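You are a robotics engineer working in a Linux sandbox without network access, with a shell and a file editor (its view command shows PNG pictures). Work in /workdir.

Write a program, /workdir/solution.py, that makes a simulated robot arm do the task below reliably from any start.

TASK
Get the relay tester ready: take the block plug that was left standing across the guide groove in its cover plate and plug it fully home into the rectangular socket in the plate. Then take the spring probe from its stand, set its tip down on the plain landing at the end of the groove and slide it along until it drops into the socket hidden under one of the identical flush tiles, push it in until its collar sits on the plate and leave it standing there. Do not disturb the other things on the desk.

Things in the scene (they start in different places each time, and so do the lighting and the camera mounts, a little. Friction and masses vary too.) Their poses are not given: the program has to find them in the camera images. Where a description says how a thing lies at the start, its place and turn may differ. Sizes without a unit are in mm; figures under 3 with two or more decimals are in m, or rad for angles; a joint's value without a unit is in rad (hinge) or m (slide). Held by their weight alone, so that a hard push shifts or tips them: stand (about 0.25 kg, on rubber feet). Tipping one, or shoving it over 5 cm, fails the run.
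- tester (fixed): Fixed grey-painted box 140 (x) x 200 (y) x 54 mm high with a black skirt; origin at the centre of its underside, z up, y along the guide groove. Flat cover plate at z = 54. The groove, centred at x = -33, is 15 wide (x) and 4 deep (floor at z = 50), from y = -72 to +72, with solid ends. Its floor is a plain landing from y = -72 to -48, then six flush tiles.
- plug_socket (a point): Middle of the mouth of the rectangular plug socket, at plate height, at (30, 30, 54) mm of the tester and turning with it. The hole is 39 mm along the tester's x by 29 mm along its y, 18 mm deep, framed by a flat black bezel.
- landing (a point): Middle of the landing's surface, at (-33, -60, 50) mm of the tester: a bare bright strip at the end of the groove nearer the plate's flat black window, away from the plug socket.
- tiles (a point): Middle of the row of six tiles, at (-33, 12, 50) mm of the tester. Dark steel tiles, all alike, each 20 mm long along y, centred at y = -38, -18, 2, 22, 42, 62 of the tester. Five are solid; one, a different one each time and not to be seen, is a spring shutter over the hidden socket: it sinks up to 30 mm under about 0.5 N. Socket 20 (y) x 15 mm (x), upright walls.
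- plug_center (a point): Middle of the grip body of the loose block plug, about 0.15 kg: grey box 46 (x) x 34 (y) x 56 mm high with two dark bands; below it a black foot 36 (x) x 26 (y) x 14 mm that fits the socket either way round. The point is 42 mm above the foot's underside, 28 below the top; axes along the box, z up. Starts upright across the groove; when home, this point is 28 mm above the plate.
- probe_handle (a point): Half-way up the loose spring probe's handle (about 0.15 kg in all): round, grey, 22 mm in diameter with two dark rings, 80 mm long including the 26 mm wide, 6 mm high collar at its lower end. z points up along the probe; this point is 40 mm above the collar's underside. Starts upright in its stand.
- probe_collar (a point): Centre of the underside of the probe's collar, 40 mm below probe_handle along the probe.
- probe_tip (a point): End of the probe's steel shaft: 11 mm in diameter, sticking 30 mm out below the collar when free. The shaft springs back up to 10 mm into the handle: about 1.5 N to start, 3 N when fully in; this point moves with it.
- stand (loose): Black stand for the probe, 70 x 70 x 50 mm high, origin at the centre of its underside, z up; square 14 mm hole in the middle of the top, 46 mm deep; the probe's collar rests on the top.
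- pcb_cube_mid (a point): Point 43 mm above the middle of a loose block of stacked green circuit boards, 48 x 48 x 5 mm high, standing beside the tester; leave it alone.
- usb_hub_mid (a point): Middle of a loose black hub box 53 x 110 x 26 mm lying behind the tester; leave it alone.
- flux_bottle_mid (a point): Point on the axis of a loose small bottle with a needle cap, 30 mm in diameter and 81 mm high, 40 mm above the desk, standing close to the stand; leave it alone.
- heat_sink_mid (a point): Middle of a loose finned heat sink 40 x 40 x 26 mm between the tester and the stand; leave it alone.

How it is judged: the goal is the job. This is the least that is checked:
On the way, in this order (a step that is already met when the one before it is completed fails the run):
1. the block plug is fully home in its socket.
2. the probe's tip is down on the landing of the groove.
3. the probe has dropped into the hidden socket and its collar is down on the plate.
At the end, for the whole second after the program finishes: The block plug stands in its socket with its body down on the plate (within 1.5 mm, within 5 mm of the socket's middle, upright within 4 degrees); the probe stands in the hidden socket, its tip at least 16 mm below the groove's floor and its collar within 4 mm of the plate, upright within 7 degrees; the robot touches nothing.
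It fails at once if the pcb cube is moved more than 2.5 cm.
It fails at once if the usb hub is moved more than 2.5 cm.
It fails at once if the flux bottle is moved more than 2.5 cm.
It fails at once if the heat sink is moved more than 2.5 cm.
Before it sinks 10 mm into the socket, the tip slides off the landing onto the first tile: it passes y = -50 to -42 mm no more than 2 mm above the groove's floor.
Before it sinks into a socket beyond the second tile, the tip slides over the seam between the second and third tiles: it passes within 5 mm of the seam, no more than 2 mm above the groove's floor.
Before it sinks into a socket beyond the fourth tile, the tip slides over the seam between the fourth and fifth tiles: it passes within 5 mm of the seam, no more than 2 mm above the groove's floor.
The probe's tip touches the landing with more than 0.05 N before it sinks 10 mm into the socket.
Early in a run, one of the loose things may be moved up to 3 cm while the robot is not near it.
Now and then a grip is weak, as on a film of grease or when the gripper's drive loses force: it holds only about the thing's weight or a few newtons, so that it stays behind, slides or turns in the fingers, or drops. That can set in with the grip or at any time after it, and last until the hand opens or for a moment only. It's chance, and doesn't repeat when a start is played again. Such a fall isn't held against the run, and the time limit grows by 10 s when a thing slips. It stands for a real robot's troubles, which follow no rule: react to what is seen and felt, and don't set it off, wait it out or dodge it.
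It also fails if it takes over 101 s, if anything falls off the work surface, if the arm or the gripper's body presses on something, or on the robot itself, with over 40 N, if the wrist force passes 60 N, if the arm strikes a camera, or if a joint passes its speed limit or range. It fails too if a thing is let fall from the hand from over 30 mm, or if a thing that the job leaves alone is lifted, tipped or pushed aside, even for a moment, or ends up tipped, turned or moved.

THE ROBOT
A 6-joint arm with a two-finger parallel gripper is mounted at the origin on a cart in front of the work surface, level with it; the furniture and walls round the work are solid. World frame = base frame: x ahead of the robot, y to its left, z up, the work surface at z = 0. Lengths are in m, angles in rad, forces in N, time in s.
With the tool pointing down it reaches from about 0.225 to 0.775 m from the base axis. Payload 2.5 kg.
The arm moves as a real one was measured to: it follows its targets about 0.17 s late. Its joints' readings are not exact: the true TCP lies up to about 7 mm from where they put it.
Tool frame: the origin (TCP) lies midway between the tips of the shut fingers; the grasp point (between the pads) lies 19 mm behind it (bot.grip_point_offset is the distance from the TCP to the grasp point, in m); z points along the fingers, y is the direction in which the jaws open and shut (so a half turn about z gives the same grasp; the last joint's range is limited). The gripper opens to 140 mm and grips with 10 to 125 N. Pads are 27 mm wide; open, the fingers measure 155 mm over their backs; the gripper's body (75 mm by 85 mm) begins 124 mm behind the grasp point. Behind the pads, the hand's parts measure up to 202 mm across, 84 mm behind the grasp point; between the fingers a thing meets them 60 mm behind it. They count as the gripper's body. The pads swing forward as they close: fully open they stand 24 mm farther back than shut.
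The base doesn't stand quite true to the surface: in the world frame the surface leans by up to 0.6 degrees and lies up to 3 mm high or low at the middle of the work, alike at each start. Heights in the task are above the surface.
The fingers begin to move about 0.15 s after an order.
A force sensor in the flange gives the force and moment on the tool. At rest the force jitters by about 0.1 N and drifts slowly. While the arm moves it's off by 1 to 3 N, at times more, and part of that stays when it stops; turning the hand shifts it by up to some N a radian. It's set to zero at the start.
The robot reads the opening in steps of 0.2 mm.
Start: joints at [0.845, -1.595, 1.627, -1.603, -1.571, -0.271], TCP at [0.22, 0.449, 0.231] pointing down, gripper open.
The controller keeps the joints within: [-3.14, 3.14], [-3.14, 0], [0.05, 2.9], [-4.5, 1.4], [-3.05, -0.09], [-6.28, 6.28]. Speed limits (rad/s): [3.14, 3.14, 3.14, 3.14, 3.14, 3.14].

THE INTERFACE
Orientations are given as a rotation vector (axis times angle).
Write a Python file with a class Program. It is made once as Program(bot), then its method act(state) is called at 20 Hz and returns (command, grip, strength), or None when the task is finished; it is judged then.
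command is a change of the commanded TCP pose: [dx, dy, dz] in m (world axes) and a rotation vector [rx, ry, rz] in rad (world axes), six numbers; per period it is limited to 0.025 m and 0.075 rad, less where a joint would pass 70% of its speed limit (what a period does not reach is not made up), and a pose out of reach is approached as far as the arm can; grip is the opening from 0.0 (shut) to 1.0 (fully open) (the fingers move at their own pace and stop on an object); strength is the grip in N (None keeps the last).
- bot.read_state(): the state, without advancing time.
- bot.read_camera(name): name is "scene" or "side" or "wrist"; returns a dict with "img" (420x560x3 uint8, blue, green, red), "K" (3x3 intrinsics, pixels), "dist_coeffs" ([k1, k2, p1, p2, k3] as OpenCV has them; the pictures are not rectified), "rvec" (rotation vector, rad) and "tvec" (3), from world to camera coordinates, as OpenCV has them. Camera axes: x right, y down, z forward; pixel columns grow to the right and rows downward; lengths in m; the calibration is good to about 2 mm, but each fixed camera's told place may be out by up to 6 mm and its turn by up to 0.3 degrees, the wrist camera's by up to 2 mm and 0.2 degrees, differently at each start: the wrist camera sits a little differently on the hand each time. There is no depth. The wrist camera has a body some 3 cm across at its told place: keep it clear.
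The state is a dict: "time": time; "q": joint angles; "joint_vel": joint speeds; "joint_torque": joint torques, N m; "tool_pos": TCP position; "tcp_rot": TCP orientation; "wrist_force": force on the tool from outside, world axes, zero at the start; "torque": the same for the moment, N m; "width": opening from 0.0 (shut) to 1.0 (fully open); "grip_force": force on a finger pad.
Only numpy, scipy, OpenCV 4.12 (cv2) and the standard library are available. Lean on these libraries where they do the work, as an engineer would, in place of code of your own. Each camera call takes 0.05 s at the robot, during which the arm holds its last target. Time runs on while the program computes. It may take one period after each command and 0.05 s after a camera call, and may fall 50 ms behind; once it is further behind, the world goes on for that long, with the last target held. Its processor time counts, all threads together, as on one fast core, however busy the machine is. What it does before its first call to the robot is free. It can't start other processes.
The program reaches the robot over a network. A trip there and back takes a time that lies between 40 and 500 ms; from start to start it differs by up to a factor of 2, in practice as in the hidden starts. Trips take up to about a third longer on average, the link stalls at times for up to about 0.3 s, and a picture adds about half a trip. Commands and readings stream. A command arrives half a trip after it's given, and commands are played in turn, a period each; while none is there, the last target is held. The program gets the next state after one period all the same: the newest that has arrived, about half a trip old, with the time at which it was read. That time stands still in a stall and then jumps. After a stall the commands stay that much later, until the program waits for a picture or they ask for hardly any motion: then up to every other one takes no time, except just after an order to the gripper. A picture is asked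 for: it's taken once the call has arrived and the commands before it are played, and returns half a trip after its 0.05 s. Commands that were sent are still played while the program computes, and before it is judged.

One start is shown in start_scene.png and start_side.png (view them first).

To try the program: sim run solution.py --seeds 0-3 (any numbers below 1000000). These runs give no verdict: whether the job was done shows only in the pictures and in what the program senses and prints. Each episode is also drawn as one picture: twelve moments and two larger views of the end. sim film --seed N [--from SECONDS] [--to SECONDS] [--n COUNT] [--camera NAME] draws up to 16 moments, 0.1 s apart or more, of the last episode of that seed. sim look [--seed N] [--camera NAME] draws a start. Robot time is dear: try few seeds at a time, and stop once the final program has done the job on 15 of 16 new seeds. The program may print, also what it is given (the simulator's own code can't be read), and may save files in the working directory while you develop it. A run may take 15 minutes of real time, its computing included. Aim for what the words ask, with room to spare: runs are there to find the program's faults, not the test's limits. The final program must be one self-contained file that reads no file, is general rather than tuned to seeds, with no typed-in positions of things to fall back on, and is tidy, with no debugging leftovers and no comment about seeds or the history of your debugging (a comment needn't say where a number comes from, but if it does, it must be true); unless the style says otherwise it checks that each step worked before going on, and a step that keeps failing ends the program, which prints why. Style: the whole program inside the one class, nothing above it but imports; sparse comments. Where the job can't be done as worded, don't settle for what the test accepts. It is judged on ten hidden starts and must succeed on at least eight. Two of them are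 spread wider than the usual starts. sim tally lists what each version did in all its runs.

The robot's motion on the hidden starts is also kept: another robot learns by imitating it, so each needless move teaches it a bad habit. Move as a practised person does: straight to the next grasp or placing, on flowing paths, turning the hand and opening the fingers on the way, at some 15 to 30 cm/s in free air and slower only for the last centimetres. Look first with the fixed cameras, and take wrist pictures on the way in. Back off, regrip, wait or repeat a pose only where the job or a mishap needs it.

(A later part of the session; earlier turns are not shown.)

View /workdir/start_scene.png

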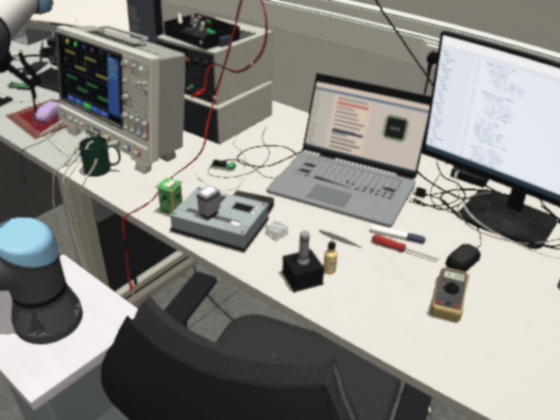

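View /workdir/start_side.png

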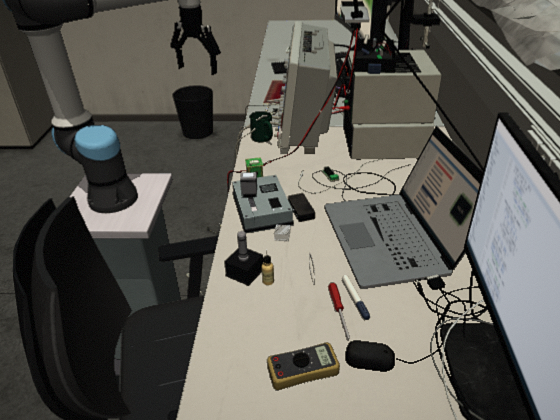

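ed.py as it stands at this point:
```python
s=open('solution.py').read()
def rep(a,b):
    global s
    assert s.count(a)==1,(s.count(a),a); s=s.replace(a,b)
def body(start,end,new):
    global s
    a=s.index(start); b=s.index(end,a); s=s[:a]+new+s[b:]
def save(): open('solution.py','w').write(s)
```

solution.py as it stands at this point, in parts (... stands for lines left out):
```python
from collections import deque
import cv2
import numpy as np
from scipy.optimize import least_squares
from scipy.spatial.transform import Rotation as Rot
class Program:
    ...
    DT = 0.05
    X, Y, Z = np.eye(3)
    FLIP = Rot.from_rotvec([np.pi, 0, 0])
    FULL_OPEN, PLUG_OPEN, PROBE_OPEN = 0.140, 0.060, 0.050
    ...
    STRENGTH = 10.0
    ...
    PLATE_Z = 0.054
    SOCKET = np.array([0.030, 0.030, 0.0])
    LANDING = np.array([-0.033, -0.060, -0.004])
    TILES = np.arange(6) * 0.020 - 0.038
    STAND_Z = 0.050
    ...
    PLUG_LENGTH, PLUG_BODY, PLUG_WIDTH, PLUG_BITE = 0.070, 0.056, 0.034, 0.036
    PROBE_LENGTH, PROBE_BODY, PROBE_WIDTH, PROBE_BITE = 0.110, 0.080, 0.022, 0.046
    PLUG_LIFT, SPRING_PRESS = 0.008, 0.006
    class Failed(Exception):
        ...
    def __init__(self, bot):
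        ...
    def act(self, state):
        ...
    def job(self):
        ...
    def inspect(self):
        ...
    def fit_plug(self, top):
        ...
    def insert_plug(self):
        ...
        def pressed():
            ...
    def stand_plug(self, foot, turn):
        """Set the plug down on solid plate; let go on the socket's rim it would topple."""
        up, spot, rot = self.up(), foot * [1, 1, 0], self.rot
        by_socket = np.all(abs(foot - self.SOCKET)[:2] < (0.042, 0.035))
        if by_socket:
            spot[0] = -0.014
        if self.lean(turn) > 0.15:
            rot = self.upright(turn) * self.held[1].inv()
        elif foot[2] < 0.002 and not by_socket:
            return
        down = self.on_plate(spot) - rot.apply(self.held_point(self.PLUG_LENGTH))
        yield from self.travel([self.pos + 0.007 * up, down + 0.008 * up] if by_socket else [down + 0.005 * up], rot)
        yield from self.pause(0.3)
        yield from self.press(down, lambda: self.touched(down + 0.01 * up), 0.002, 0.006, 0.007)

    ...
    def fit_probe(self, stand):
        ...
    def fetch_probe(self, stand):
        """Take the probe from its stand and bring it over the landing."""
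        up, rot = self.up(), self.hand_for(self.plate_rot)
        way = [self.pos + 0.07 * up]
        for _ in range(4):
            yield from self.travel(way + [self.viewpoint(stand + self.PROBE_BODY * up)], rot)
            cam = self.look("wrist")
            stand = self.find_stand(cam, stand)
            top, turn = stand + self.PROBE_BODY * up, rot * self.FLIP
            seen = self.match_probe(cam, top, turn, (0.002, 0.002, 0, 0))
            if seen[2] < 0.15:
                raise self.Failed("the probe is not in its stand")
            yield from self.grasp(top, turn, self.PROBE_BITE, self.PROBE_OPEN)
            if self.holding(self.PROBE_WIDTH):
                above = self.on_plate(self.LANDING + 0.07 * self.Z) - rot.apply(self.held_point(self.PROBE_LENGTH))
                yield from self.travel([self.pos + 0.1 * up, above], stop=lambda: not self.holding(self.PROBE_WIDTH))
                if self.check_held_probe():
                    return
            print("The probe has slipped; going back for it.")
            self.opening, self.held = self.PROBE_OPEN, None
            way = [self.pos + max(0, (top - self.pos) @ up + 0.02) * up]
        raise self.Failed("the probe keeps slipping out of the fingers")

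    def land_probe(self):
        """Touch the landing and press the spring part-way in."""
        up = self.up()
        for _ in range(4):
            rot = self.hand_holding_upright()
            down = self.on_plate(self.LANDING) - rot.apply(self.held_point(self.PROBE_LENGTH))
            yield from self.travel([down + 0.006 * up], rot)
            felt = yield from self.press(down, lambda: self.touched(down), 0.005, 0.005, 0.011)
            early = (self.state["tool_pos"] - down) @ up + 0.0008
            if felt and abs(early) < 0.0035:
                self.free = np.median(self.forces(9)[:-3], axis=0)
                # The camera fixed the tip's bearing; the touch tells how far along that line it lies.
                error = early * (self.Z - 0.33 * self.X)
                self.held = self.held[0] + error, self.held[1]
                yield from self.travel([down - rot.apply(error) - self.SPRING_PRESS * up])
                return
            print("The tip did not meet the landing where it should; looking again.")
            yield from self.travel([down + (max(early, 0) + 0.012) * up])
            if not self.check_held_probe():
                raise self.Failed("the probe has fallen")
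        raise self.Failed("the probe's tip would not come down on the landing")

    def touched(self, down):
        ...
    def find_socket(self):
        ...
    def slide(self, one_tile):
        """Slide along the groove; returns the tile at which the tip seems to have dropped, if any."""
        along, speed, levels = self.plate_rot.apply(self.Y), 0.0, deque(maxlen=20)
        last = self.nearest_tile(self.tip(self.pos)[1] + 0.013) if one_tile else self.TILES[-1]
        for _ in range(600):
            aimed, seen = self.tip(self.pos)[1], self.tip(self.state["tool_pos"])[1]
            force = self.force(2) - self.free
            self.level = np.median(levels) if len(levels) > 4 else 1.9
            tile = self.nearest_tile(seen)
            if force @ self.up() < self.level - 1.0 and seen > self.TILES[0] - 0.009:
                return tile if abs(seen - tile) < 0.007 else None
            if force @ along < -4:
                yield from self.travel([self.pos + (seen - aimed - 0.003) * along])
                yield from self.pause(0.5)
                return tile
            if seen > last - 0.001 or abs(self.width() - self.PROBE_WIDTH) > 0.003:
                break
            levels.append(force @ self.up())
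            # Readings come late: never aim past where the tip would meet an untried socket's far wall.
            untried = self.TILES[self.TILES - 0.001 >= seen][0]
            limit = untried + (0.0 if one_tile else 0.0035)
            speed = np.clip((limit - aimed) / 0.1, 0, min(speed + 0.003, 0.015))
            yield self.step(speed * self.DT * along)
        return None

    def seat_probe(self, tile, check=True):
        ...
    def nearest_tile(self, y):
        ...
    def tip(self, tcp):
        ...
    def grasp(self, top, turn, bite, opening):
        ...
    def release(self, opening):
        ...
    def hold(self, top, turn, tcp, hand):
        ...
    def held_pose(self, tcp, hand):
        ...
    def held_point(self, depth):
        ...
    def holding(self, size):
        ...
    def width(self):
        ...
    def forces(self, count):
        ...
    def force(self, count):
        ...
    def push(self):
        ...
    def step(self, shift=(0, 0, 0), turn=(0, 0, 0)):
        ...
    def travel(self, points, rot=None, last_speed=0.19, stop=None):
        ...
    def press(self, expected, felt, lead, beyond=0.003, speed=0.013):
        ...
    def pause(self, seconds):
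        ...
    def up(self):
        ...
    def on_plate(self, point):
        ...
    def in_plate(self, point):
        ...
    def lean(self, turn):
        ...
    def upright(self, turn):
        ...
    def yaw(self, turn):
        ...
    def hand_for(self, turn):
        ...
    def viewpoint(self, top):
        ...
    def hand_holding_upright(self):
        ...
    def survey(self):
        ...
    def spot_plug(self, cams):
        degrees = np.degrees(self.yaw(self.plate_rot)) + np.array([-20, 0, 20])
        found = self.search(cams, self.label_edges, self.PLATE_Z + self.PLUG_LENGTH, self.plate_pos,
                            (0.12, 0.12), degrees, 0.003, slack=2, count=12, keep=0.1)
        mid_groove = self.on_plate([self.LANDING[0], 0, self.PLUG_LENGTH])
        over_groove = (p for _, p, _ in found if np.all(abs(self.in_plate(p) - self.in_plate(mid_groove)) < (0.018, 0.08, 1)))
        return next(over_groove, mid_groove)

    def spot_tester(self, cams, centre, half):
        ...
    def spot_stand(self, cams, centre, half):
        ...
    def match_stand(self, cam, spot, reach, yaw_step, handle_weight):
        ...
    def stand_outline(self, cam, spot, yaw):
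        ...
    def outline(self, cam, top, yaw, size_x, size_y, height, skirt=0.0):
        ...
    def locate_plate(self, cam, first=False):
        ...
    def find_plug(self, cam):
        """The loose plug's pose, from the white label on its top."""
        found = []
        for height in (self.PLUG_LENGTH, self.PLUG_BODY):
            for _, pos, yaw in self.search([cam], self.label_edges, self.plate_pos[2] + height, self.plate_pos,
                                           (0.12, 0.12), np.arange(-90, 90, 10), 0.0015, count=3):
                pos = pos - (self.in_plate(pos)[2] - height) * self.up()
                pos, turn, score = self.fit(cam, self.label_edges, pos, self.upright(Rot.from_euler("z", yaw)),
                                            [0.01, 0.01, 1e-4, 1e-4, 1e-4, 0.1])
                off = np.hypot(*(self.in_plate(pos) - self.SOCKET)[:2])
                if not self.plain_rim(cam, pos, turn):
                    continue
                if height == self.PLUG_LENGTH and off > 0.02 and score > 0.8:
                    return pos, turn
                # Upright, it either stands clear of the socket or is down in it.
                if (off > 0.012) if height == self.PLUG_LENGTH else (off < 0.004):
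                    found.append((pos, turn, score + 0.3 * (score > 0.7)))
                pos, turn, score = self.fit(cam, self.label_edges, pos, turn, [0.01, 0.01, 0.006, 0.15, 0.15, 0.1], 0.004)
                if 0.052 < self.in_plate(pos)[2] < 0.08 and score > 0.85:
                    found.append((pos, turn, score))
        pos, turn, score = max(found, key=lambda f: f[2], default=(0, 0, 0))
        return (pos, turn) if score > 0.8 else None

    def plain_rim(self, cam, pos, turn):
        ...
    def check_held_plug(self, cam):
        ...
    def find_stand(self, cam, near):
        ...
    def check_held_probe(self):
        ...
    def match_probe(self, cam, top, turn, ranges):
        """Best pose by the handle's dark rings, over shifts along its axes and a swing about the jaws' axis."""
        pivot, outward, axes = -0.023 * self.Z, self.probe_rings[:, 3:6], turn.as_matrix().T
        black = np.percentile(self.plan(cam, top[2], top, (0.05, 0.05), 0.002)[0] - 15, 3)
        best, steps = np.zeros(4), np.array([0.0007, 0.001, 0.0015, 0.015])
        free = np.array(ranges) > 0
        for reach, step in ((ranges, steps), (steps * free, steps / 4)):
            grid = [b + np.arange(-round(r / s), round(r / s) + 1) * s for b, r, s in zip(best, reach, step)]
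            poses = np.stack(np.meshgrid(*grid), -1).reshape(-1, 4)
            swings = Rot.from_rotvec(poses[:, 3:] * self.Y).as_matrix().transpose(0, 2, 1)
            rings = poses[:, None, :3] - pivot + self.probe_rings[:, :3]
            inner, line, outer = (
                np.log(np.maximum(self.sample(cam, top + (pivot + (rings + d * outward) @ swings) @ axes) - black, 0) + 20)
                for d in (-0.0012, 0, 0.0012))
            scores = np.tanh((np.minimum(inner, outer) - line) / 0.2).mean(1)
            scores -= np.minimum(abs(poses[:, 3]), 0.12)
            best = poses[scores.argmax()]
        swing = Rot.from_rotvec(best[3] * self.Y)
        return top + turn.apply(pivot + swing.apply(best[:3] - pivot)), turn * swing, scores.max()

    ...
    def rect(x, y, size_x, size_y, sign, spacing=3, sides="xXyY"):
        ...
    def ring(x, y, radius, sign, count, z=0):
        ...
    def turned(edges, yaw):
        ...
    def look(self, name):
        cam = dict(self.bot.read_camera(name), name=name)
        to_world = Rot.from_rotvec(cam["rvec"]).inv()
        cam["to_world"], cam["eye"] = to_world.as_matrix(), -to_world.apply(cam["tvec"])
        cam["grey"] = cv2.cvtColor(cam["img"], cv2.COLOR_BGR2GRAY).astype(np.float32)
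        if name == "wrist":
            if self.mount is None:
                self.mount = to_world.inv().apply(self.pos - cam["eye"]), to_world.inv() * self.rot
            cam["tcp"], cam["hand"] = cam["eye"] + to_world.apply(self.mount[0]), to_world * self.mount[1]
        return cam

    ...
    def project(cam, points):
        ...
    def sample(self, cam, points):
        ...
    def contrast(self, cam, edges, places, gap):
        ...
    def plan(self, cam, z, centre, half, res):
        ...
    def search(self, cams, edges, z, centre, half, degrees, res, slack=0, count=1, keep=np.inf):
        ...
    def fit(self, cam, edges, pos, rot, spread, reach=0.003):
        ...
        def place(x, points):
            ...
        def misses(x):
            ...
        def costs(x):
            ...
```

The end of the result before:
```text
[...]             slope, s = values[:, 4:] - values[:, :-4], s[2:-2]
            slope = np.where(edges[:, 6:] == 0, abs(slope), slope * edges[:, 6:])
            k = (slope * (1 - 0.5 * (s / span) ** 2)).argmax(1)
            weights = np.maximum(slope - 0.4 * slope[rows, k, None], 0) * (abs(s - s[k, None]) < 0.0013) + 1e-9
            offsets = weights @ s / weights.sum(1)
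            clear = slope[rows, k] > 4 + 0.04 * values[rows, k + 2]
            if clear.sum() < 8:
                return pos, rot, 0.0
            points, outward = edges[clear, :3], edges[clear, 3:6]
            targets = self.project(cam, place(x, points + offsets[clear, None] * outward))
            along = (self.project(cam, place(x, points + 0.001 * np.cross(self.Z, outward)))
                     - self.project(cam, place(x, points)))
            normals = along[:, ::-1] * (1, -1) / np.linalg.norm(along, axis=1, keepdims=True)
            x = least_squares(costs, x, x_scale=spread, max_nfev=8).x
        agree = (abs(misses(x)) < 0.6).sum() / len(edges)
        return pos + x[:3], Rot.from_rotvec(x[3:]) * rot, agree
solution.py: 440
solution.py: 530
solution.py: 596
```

```bash
cd /workdir; python3 - <<'E'
from ed import *
rep('''                yield from self.pause(0.5)
                return tile''','''                yield from self.pause(0.5)
                self.level = max(self.level, 2.3)
                return tile''')
rep('''        for _ in range(4):
            yield from self.travel(way + [self.viewpoint''','''        for attempt in range(4):
            yield from self.travel(way + [self.viewpoint''')
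rep('''            seen = self.match_probe(cam, top, turn, (0.002, 0.002, 0, 0))
            if seen[2] < 0.15:
                raise self.Failed("the probe is not in its stand")''','''            if attempt and self.match_probe(cam, top, turn, (0.002, 0.002, 0.003, 0))[2] < 0.2:
                raise self.Failed("the probe has fallen outside its stand")''')
rep('''        over_groove = (p for _, p, _ in found if np.all(abs(self.in_plate(p) - self.in_plate(mid_groove)) < (0.018, 0.08, 1)))
        return next(over_groove, mid_groove)
''','''        for _, spot, _ in found:
            x, y, _ = self.in_plate(spot)
            if abs(x - self.LANDING[0]) < 0.018 and abs(y) < 0.08:
                return spot
        return self.on_plate([self.LANDING[0], 0, self.PLUG_LENGTH])
''')
rep('''        mid_groove = self.on_plate([self.LANDING[0], 0, self.PLUG_LENGTH])
''','')
rep('''pos, turn, [0.01, 0.01, 0.006, 0.15, 0.15, 0.1], 0.004)''','''pos, turn,
                                            [0.01, 0.01, 0.006, 0.15, 0.15, 0.1], 0.004)''')
rep('''            inner, line, outer = (
                np.log(np.maximum(self.sample(cam, top + (pivot + (rings + d * outward) @ swings) @ axes) - black, 0) + 20)
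                for d in (-0.0012, 0, 0.0012))
''','''            greys = np.array([self.sample(cam, top + (pivot + (rings + d * outward) @ swings) @ axes)
                              for d in (-0.0012, 0, 0.0012)])
            inner, line, outer = np.log(np.maximum(greys - black, 0) + 20)
''')
rep('cam = dict(self.bot.read_camera(name), name=name)','cam = dict(self.bot.read_camera(name))')
rep('"""Set the plug down on solid plate; let go on the socket\'s rim it would topple."""','"""Set the plug down on solid plate: released on the socket\'s rim, it would topple."""')
save()
E
sed -n 305,455p solution.py; awk 'length>120{print FILENAME": "FNR}' solution.py; sim run solution.py --seeds 100-107 | tee f1.txt | sed 's/(forces smoothed.*limit)//'
```

```text
        goal = top - bite * axis - self.jaw_offset * rot.apply(self.Y)
        away = self.pos - goal
        way = [goal + (bite + 0.006) * axis]
        if away @ axis < bite:
            astride = np.linalg.norm(np.cross(away, axis)) < 0.008 and self.opening > 0
            way = [] if astride else [self.pos + (bite + 0.02 - away @ axis) * self.up()] + way
        self.opening = opening
        yield from self.travel(way + [goal], rot, last_speed=0.09)
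        self.opening, self.free = 0.0, self.force(5)
        for _ in range(50):
            yield self.step()
            still = abs(self.states[-1]["width"] - self.states[-3]["width"]) < 0.003
            if self.width() < opening - 0.008 and (still or self.state["grip_force"] > 0.5 * self.STRENGTH):
                break
        self.hold(top, rot * self.FLIP, goal, rot)

    def release(self, opening):
        self.opening, self.held = opening, None
        for _ in range(50):
            if self.width() > opening - 0.012:
                return
            yield self.step()

    def hold(self, top, turn, tcp, hand):
        self.held = hand.inv().apply(top - tcp), hand.inv() * turn

    def held_pose(self, tcp, hand):
        return tcp + hand.apply(self.held[0]), hand * self.held[1]

    def held_point(self, depth):
        return self.held[0] - depth * self.held[1].apply(self.Z)

    def holding(self, size):
        return self.held is not None and abs(self.width() - size) < 0.008

    def width(self):
        return self.state["width"] * self.FULL_OPEN

    def forces(self, count):
        return np.array([state["wrist_force"] for state in self.states])[-count:]

    def force(self, count):
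        return self.forces(count).mean(axis=0)

    def push(self):
        return self.force(2) @ self.up()

    # ---- motion

    def step(self, shift=(0, 0, 0), turn=(0, 0, 0)):
        self.pos = self.pos + shift
        self.rot = Rot.from_rotvec(turn) * self.rot
        return np.r_[shift, turn]

    def travel(self, points, rot=None, last_speed=0.19, stop=None):
        """Blend eased legs through the points into one flowing move."""
        legs = np.diff(np.vstack([self.pos, *points]), axis=0)
        lengths = np.linalg.norm(legs, axis=1)
        spans = np.maximum(lengths / np.r_[[0.19] * (len(legs) - 1), last_speed], np.sqrt(lengths / 0.14)) + self.DT
        turn = np.zeros(3) if rot is None else (rot * self.rot.inv()).as_rotvec()
        turning = np.linalg.norm(legs[:, :2], axis=1).argmax()
        spans[turning] = max(spans[turning], np.linalg.norm(turn) / 0.7)
        starts = np.r_[0, np.cumsum(spans[:-1] - 0.4 * np.minimum(spans[:-1], spans[1:]))]
        times = np.arange(0, starts[-1] + spans[-1] + self.DT, self.DT)
        u = np.clip((times[:, None] - starts) / spans, 0, 1)
        for share in np.diff(u * u * (3 - 2 * u), axis=0):
            if stop and stop():
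                for fade in (0.8, 0.6, 0.4, 0.2):
                    yield self.step(fade * share @ legs)
                return
            yield self.step(share @ legs, share[turning] * turn)

    def press(self, expected, felt, lead, beyond=0.003, speed=0.013):
        """Go down until felt(), aiming no more than lead past where contact is due."""
        up = self.up()
        for _ in range(200):
            if felt():
                return True
            seen, aimed = (self.state["tool_pos"] - expected) @ up, (self.pos - expected) @ up
            if seen < -beyond:
                break
            limit = max(seen - 0.42 * speed, min(seen, 0) - lead, -beyond - 0.001)
            yield self.step(-np.clip(0.6 * (aimed - limit), 0, speed * self.DT) * up)
        return False

    def pause(self, seconds):
        for _ in range(round(seconds / self.DT)):
            yield self.step()

    # ---- frames

    def up(self):
        return self.plate_rot.apply(self.Z)

    def on_plate(self, point):
        return self.plate_pos + self.plate_rot.apply(point)

    def in_plate(self, point):
        return self.plate_rot.inv().apply(point - self.plate_pos)

    def lean(self, turn):
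        return np.arccos(min(turn.apply(self.Z) @ self.up(), 1))

    def upright(self, turn):
        return Rot.align_vectors(self.up(), turn.apply(self.Z))[0] * turn

    def yaw(self, turn):
        x, y, _ = turn.apply(self.X)
        return np.arctan2(y, x)

    def hand_for(self, turn):
        """The hand coming down a thing's axis, with its camera on the side away from the base."""
        return turn * Rot.from_euler("z", np.pi * (turn.apply(self.X)[0] < 0)) * self.FLIP

    def viewpoint(self, top):
        """Above a thing and a little short of it, where the fingers don't hide it."""
        return top + self.hand_for(self.plate_rot).apply([-0.018, 0, -0.035])

    def hand_holding_upright(self):
        return self.hand_for(self.plate_rot) * self.FLIP * self.held[1].inv()

    # ---- finding things with the fixed cameras

    def survey(self):
        self.look("wrist")
        cams = [self.look("scene"), self.look("side")]
        in_reach = (0.55, -0.05), (0.25, 0.60)
        self.spot_tester(cams, *in_reach)
        return self.spot_plug(cams), self.spot_stand(cams, *in_reach)

    def spot_plug(self, cams):
        degrees = np.degrees(self.yaw(self.plate_rot)) + np.array([-20, 0, 20])
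        found = self.search(cams, self.label_edges, self.PLATE_Z + self.PLUG_LENGTH, self.plate_pos,
                            (0.12, 0.12), degrees, 0.003, slack=2, count=12, keep=0.1)
        for _, spot, _ in found:
            x, y, _ = self.in_plate(spot)
            if abs(x - self.LANDING[0]) < 0.018 and abs(y) < 0.08:
                return spot
        return self.on_plate([self.LANDING[0], 0, self.PLUG_LENGTH])

    def spot_tester(self, cams, centre, half):
        found = []
        for _, spot, yaw in self.search(cams, self.plate_coarse, self.PLATE_Z, centre, half,
                                        np.arange(0, 360, 8), 0.004, slack=1, count=5):
            views = []
            for cam in cams:
                score, p, a = self.search([cam], self.plate_coarse, self.PLATE_Z, spot, (0.11, 0.11),
                                          np.degrees(yaw) + np.arange(-6, 7, 3), 0.0025, keep=0.02)[0]
                box = self.turned(self.outline(cam, p, a, 140, 200, self.PLATE_Z), a)
                views.append([score + 0.4 * self.contrast(cam, box, p[None, None], 0.005)[0], a, *p])
            found.append(np.mean(views, axis=0))
seed 100: ran (33.72 s, 1.01 s of it while the program computed)
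  peaks : {'wrist_N': 15.46, 'joint_speed': 0.23}
  printed:
    Done: the plug is home, and the probe stands in the socket at y = 62 mm.
seed 101: ran (29.09 s, 1.02 s of it while the program computed)
  peaks : {'wrist_N': 18.53, 'joint_speed': 0.25}
  printed:
    Done: the plug is home, and the probe stands in the socket at y = -38 mm.
seed 102: ran (25.62 s, 1.1 s of it while the program computed)
  peaks : {'wrist_N': 14.11, 'joint_speed': 0.22}
  printed:
    Done: the plug is home, and the probe stands in the socket at y = -38 mm.
seed 103: ran (34.04 s, 0.95 s of it while the program computed)
  peaks : {'wrist_N': 17.26, 'joint_speed': 0.23}
  printed:
    Done: the plug is home, and the probe stands in the socket at y = 62 mm.
seed 104: ran (30.44 s, 1.03 s of it while the program computed)
  peaks : {'wrist_N': 23.75, 'joint_speed': 0.25}
  printed:
    Done: the plug is home, and the probe stands in the socket at y = 42 mm.
seed 105: ran (28.72 s, 1.07 s of it while the program computed)
  peaks : {'wrist_N': 15.45, 'joint_speed': 0.25}
  printed:
    Done: the plug is home, and the probe stands in the socket at y = -18 mm.
seed 106: ran (29.9 s, 1.12 s of it while the program computed)
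  peaks : {'wrist_N': 18.11, 'joint_speed': 0.24}
  printed:
    Done: the plug is home, and the probe stands in the socket at y = -18 mm.
seed 107: ran (34.44 s, 1.12 s of it while the program computed)
  peaks : {'wrist_N': 13.27, 'joint_speed': 0.24}
  printed:
    Done: the plug is home, and the probe stands in the socket at y = 42 mm.
seed 100 drawn, picture: /workdir/pics/film_56_100.png
seed 101 drawn, picture: /workdir/pics/film_56_101.png
seed 102 drawn, picture: /workdir/pics/film_56_102.png
seed 103 drawn, picture: /workdir/pics/film_56_103.png
seed 104 drawn, picture: /workdir/pics/film_56_104.png
seed 105 drawn, picture: /workdir/pics/film_56_105.png
seed 106 drawn, picture: /workdir/pics/film_56_106.png
seed 107 drawn, picture: /workdir/pics/film_56_107.png
8 run
```

```bash
cd /workdir; sim run solution.py --seeds 108-115 | tee f2.txt | sed 's/(forces smoothed.*limit)//'; sim tally
```

View /workdir/pics/film_56_104.png

```text
seed 108: ran (29.28 s, 1.12 s of it while the program computed)
  peaks : {'wrist_N': 14.24, 'joint_speed': 0.23}
  printed:
    Done: the plug is home, and the probe stands in the socket at y = -38 mm.
seed 109: ran (27.94 s, 1.2 s of it while the program computed)
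  peaks : {'wrist_N': 18.89, 'joint_speed': 0.24}
  printed:
    Done: the plug is home, and the probe stands in the socket at y = -38 mm.
seed 110: ran (39.18 s, 1.35 s of it while the program computed)
  peaks : {'wrist_N': 24.24, 'joint_speed': 0.33}
  printed:
    The plug has slipped or jammed; letting go of it.
    The plug has slipped or jammed; letting go of it.
    Done: the plug is home, and the probe stands in the socket at y = -38 mm.
seed 111: ran (31.97 s, 1.14 s of it while the program computed)
  peaks : {'wrist_N': 12.85, 'joint_speed': 0.24}
  printed:
    Done: the plug is home, and the probe stands in the socket at y = 62 mm.
seed 112: ran (32.36 s, 1.0 s of it while the program computed)
  peaks : {'wrist_N': 13.9, 'joint_speed': 0.23}
  printed:
    The probe has slipped; going back for it.
    Done: the plug is home, and the probe stands in the socket at y = -18 mm.
seed 113: ran (30.27 s, 1.02 s of it while the program computed)
  peaks : {'wrist_N': 14.83, 'joint_speed': 0.24}
  printed:
    Done: the plug is home, and the probe stands in the socket at y = -18 mm.
seed 114: ran (38.38 s, 1.22 s of it while the program computed)
  peaks : {'wrist_N': 12.54, 'joint_speed': 0.23}
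  printed:
    The plug has slipped or jammed; letting go of it.
    Done: the plug is home, and the probe stands in the socket at y = 62 mm.
seed 115: ran (33.52 s, 1.17 s of it while the program computed)
  peaks : {'wrist_N': 13.95, 'joint_speed': 0.24}
  printed:
    Done: the plug is home, and the probe stands in the socket at y = 62 mm.
seed 108 drawn, picture: /workdir/pics/film_64_108.png
seed 109 drawn, picture: /workdir/pics/film_64_109.png
seed 110 drawn, picture: /workdir/pics/film_64_110.png
seed 111 drawn, picture: /workdir/pics/film_64_111.png
seed 112 drawn, picture: /workdir/pics/film_64_112.png
seed 113 drawn, picture: /workdir/pics/film_64_113.png
seed 114 drawn, picture: /workdir/pics/film_64_114.png
seed 115 drawn, picture: /workdir/pics/film_64_115.png
8 run
versions 1-2: 12 runs
version 3, fly.py: 2 runs, on seeds 0,2; peak wrist force 1 N, highest fall 0 mm, largest shift of a thing to be left alone 0 mm
version 4, dev.py: 2 runs, on seeds 0,2; peak wrist force 60 N, highest fall 0 mm, largest shift of a thing to be left alone 0 mm
version 5, dev.py: 2 runs, on seeds 0,2; peak wrist force 40 N, highest fall 0 mm, largest shift of a thing to be left alone 0 mm
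version 6, fuse.py: 2 runs, on seeds 3,5; peak wrist force 44 N, highest fall 0 mm, largest shift of a thing to be left alone 0 mm
version 7, dev.py: 4 runs, on seeds 0,5-6,9; peak wrist force 14 N, highest fall 0 mm, largest shift of a thing to be left alone 0 mm
version 8, dev.py: 8 runs, on seeds 9-16; peak wrist force 20 N, highest fall 28 mm, largest shift of a thing to be left alone 5 mm
version 9, dev.py: 8 runs, on seeds 17-24; peak wrist force 18 N, highest fall 0 mm, largest shift of a thing to be left alone 0 mm
version 10, f1.py: 2 runs, on seeds 21,24; peak wrist force 61 N, highest fall 1 mm, largest shift of a thing to be left alone 0 mm
version 11, f2.py: 2 runs, on seeds 1,19; peak wrist force 58 N, highest fall 6 mm, largest shift of a thing to be left alone 0 mm
version 12, f1.py: 2 runs, on seeds 21,24; peak wrist force 33 N, highest fall 3 mm, largest shift of a thing to be left alone 0 mm
version 13, f2.py: 2 runs, on seeds 1,19; peak wrist force 24 N, highest fall 4 mm, largest shift of a thing to be left alone 0 mm
version 14, solution.py as it stands: 16 runs, on seeds 100-115; peak wrist force 24 N, highest fall 0 mm, largest shift of a thing to be left alone 7 mm
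```

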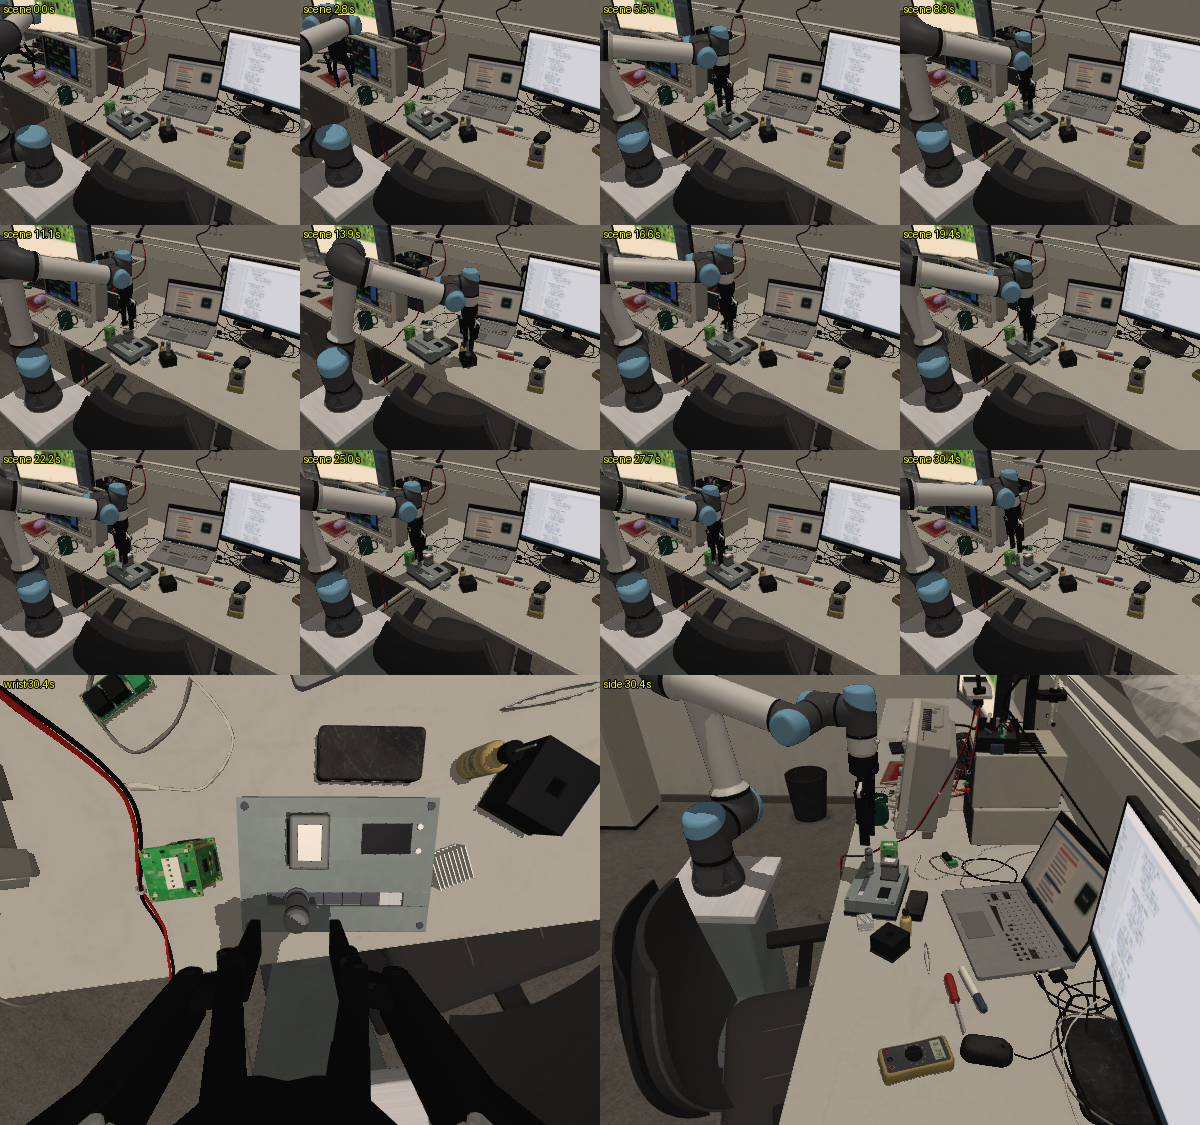

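```bash
cd /workdir; sim film --seed 110 --from 4 --to 22 --n 16 --camera wrist; sim film --seed 114 --from 4 --to 14 --n 16 --camera wrist
```

View /workdir/pics/film_64_110.png

```text
picture: /workdir/pics/part_1_110.png
picture: /workdir/pics/part_2_114.png
```

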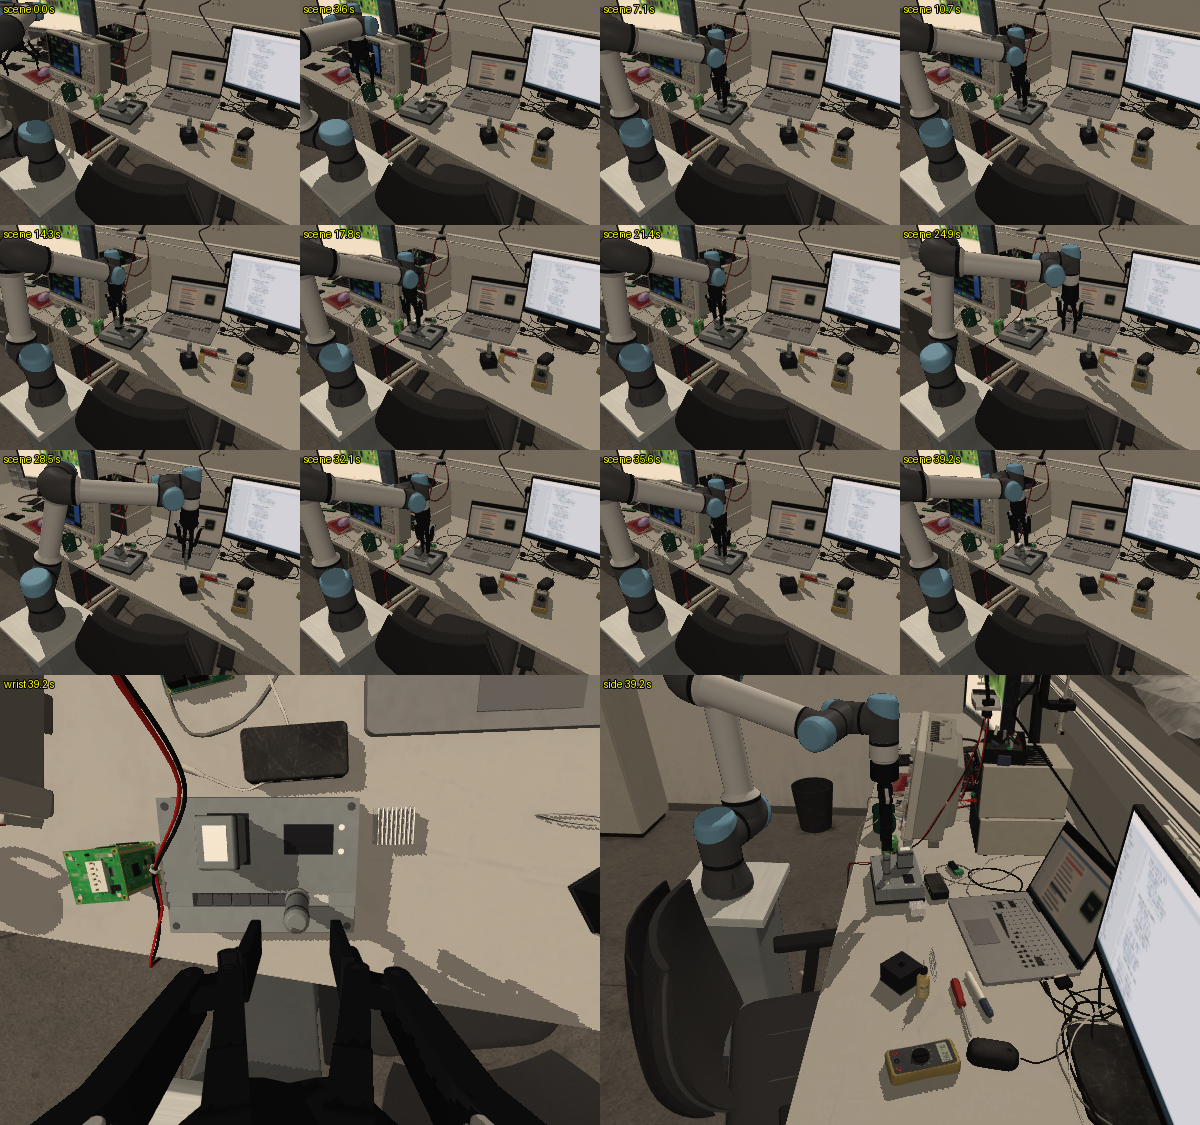

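View /workdir/pics/part_1_110.png

View /workdir/pics/part_2_114.png

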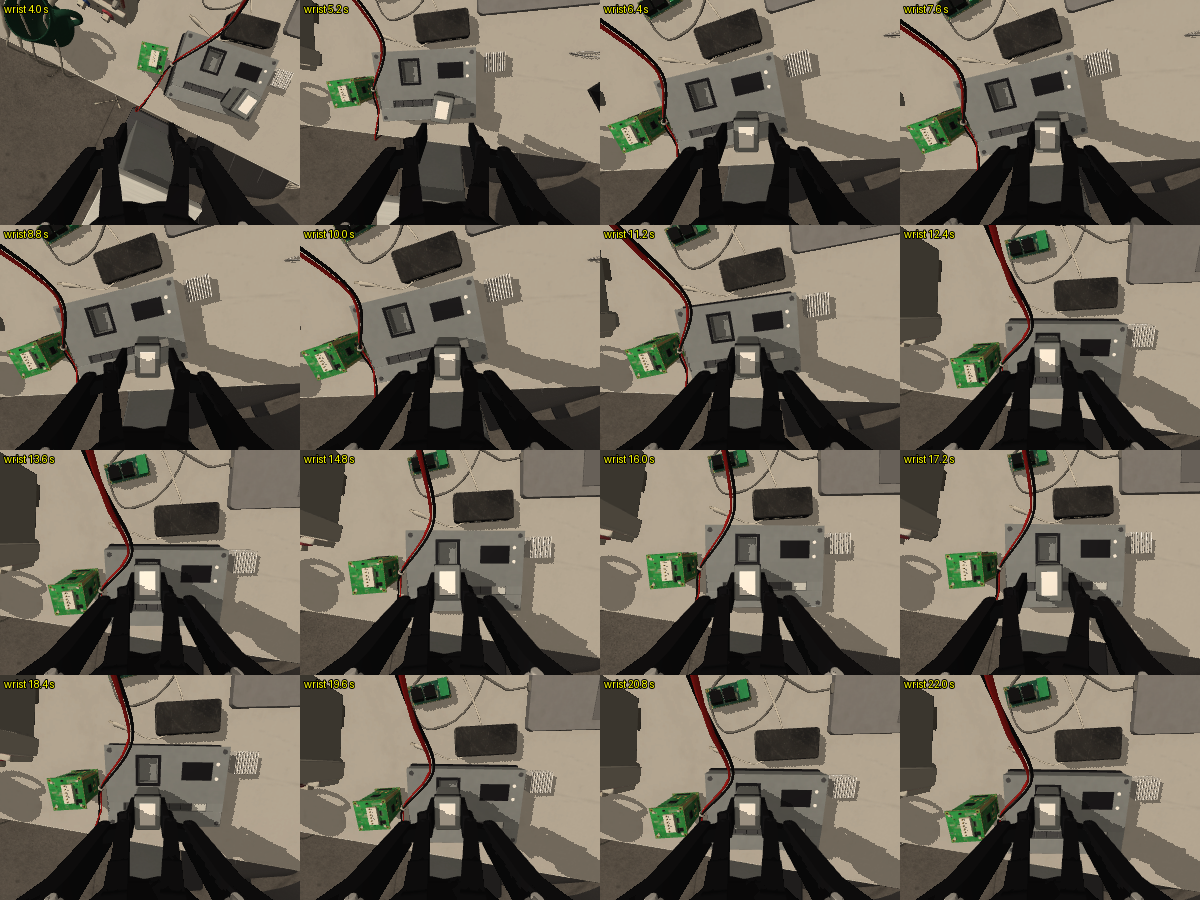

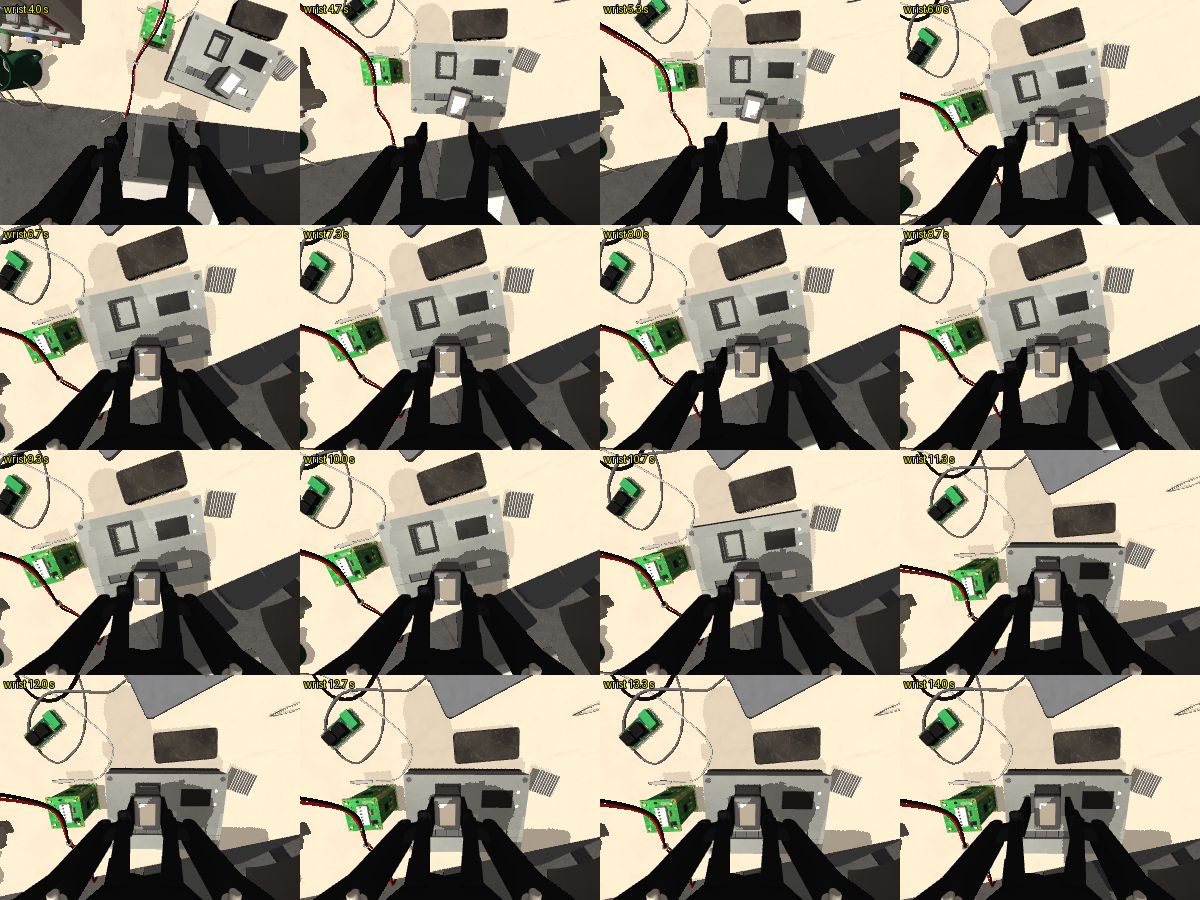

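```bash
cd /workdir; cat f1.txt f2.txt | grep -oP '^seed \d+: ran \([\d.]+' | sed 's/seed //;s/: ran (/ /' | while read s t; do echo -n "$s "; sim film --seed $s --from 0 --to $t --n 2 --camera side; done | tee films.txt; python3 -c "
import cv2
print(cv2.imread(open('films.txt').readline().split()[-1]).shape)"
```

```text
100 picture: /workdir/pics/part_3_100.png
101 picture: /workdir/pics/part_4_101.png
102 picture: /workdir/pics/part_5_102.png
103 picture: /workdir/pics/part_6_103.png
104 picture: /workdir/pics/part_7_104.png
105 picture: /workdir/pics/part_8_105.png
106 picture: /workdir/pics/part_9_106.png
107 picture: /workdir/pics/part_10_107.png
108 picture: /workdir/pics/part_11_108.png
109 picture: /workdir/pics/part_12_109.png
110 picture: /workdir/pics/part_13_110.png
111 picture: /workdir/pics/part_14_111.png
112 picture: /workdir/pics/part_15_112.png
113 picture: /workdir/pics/part_16_113.png
114 picture: /workdir/pics/part_17_114.png
115 picture: /workdir/pics/part_18_115.png
(450, 1200, 3)
```

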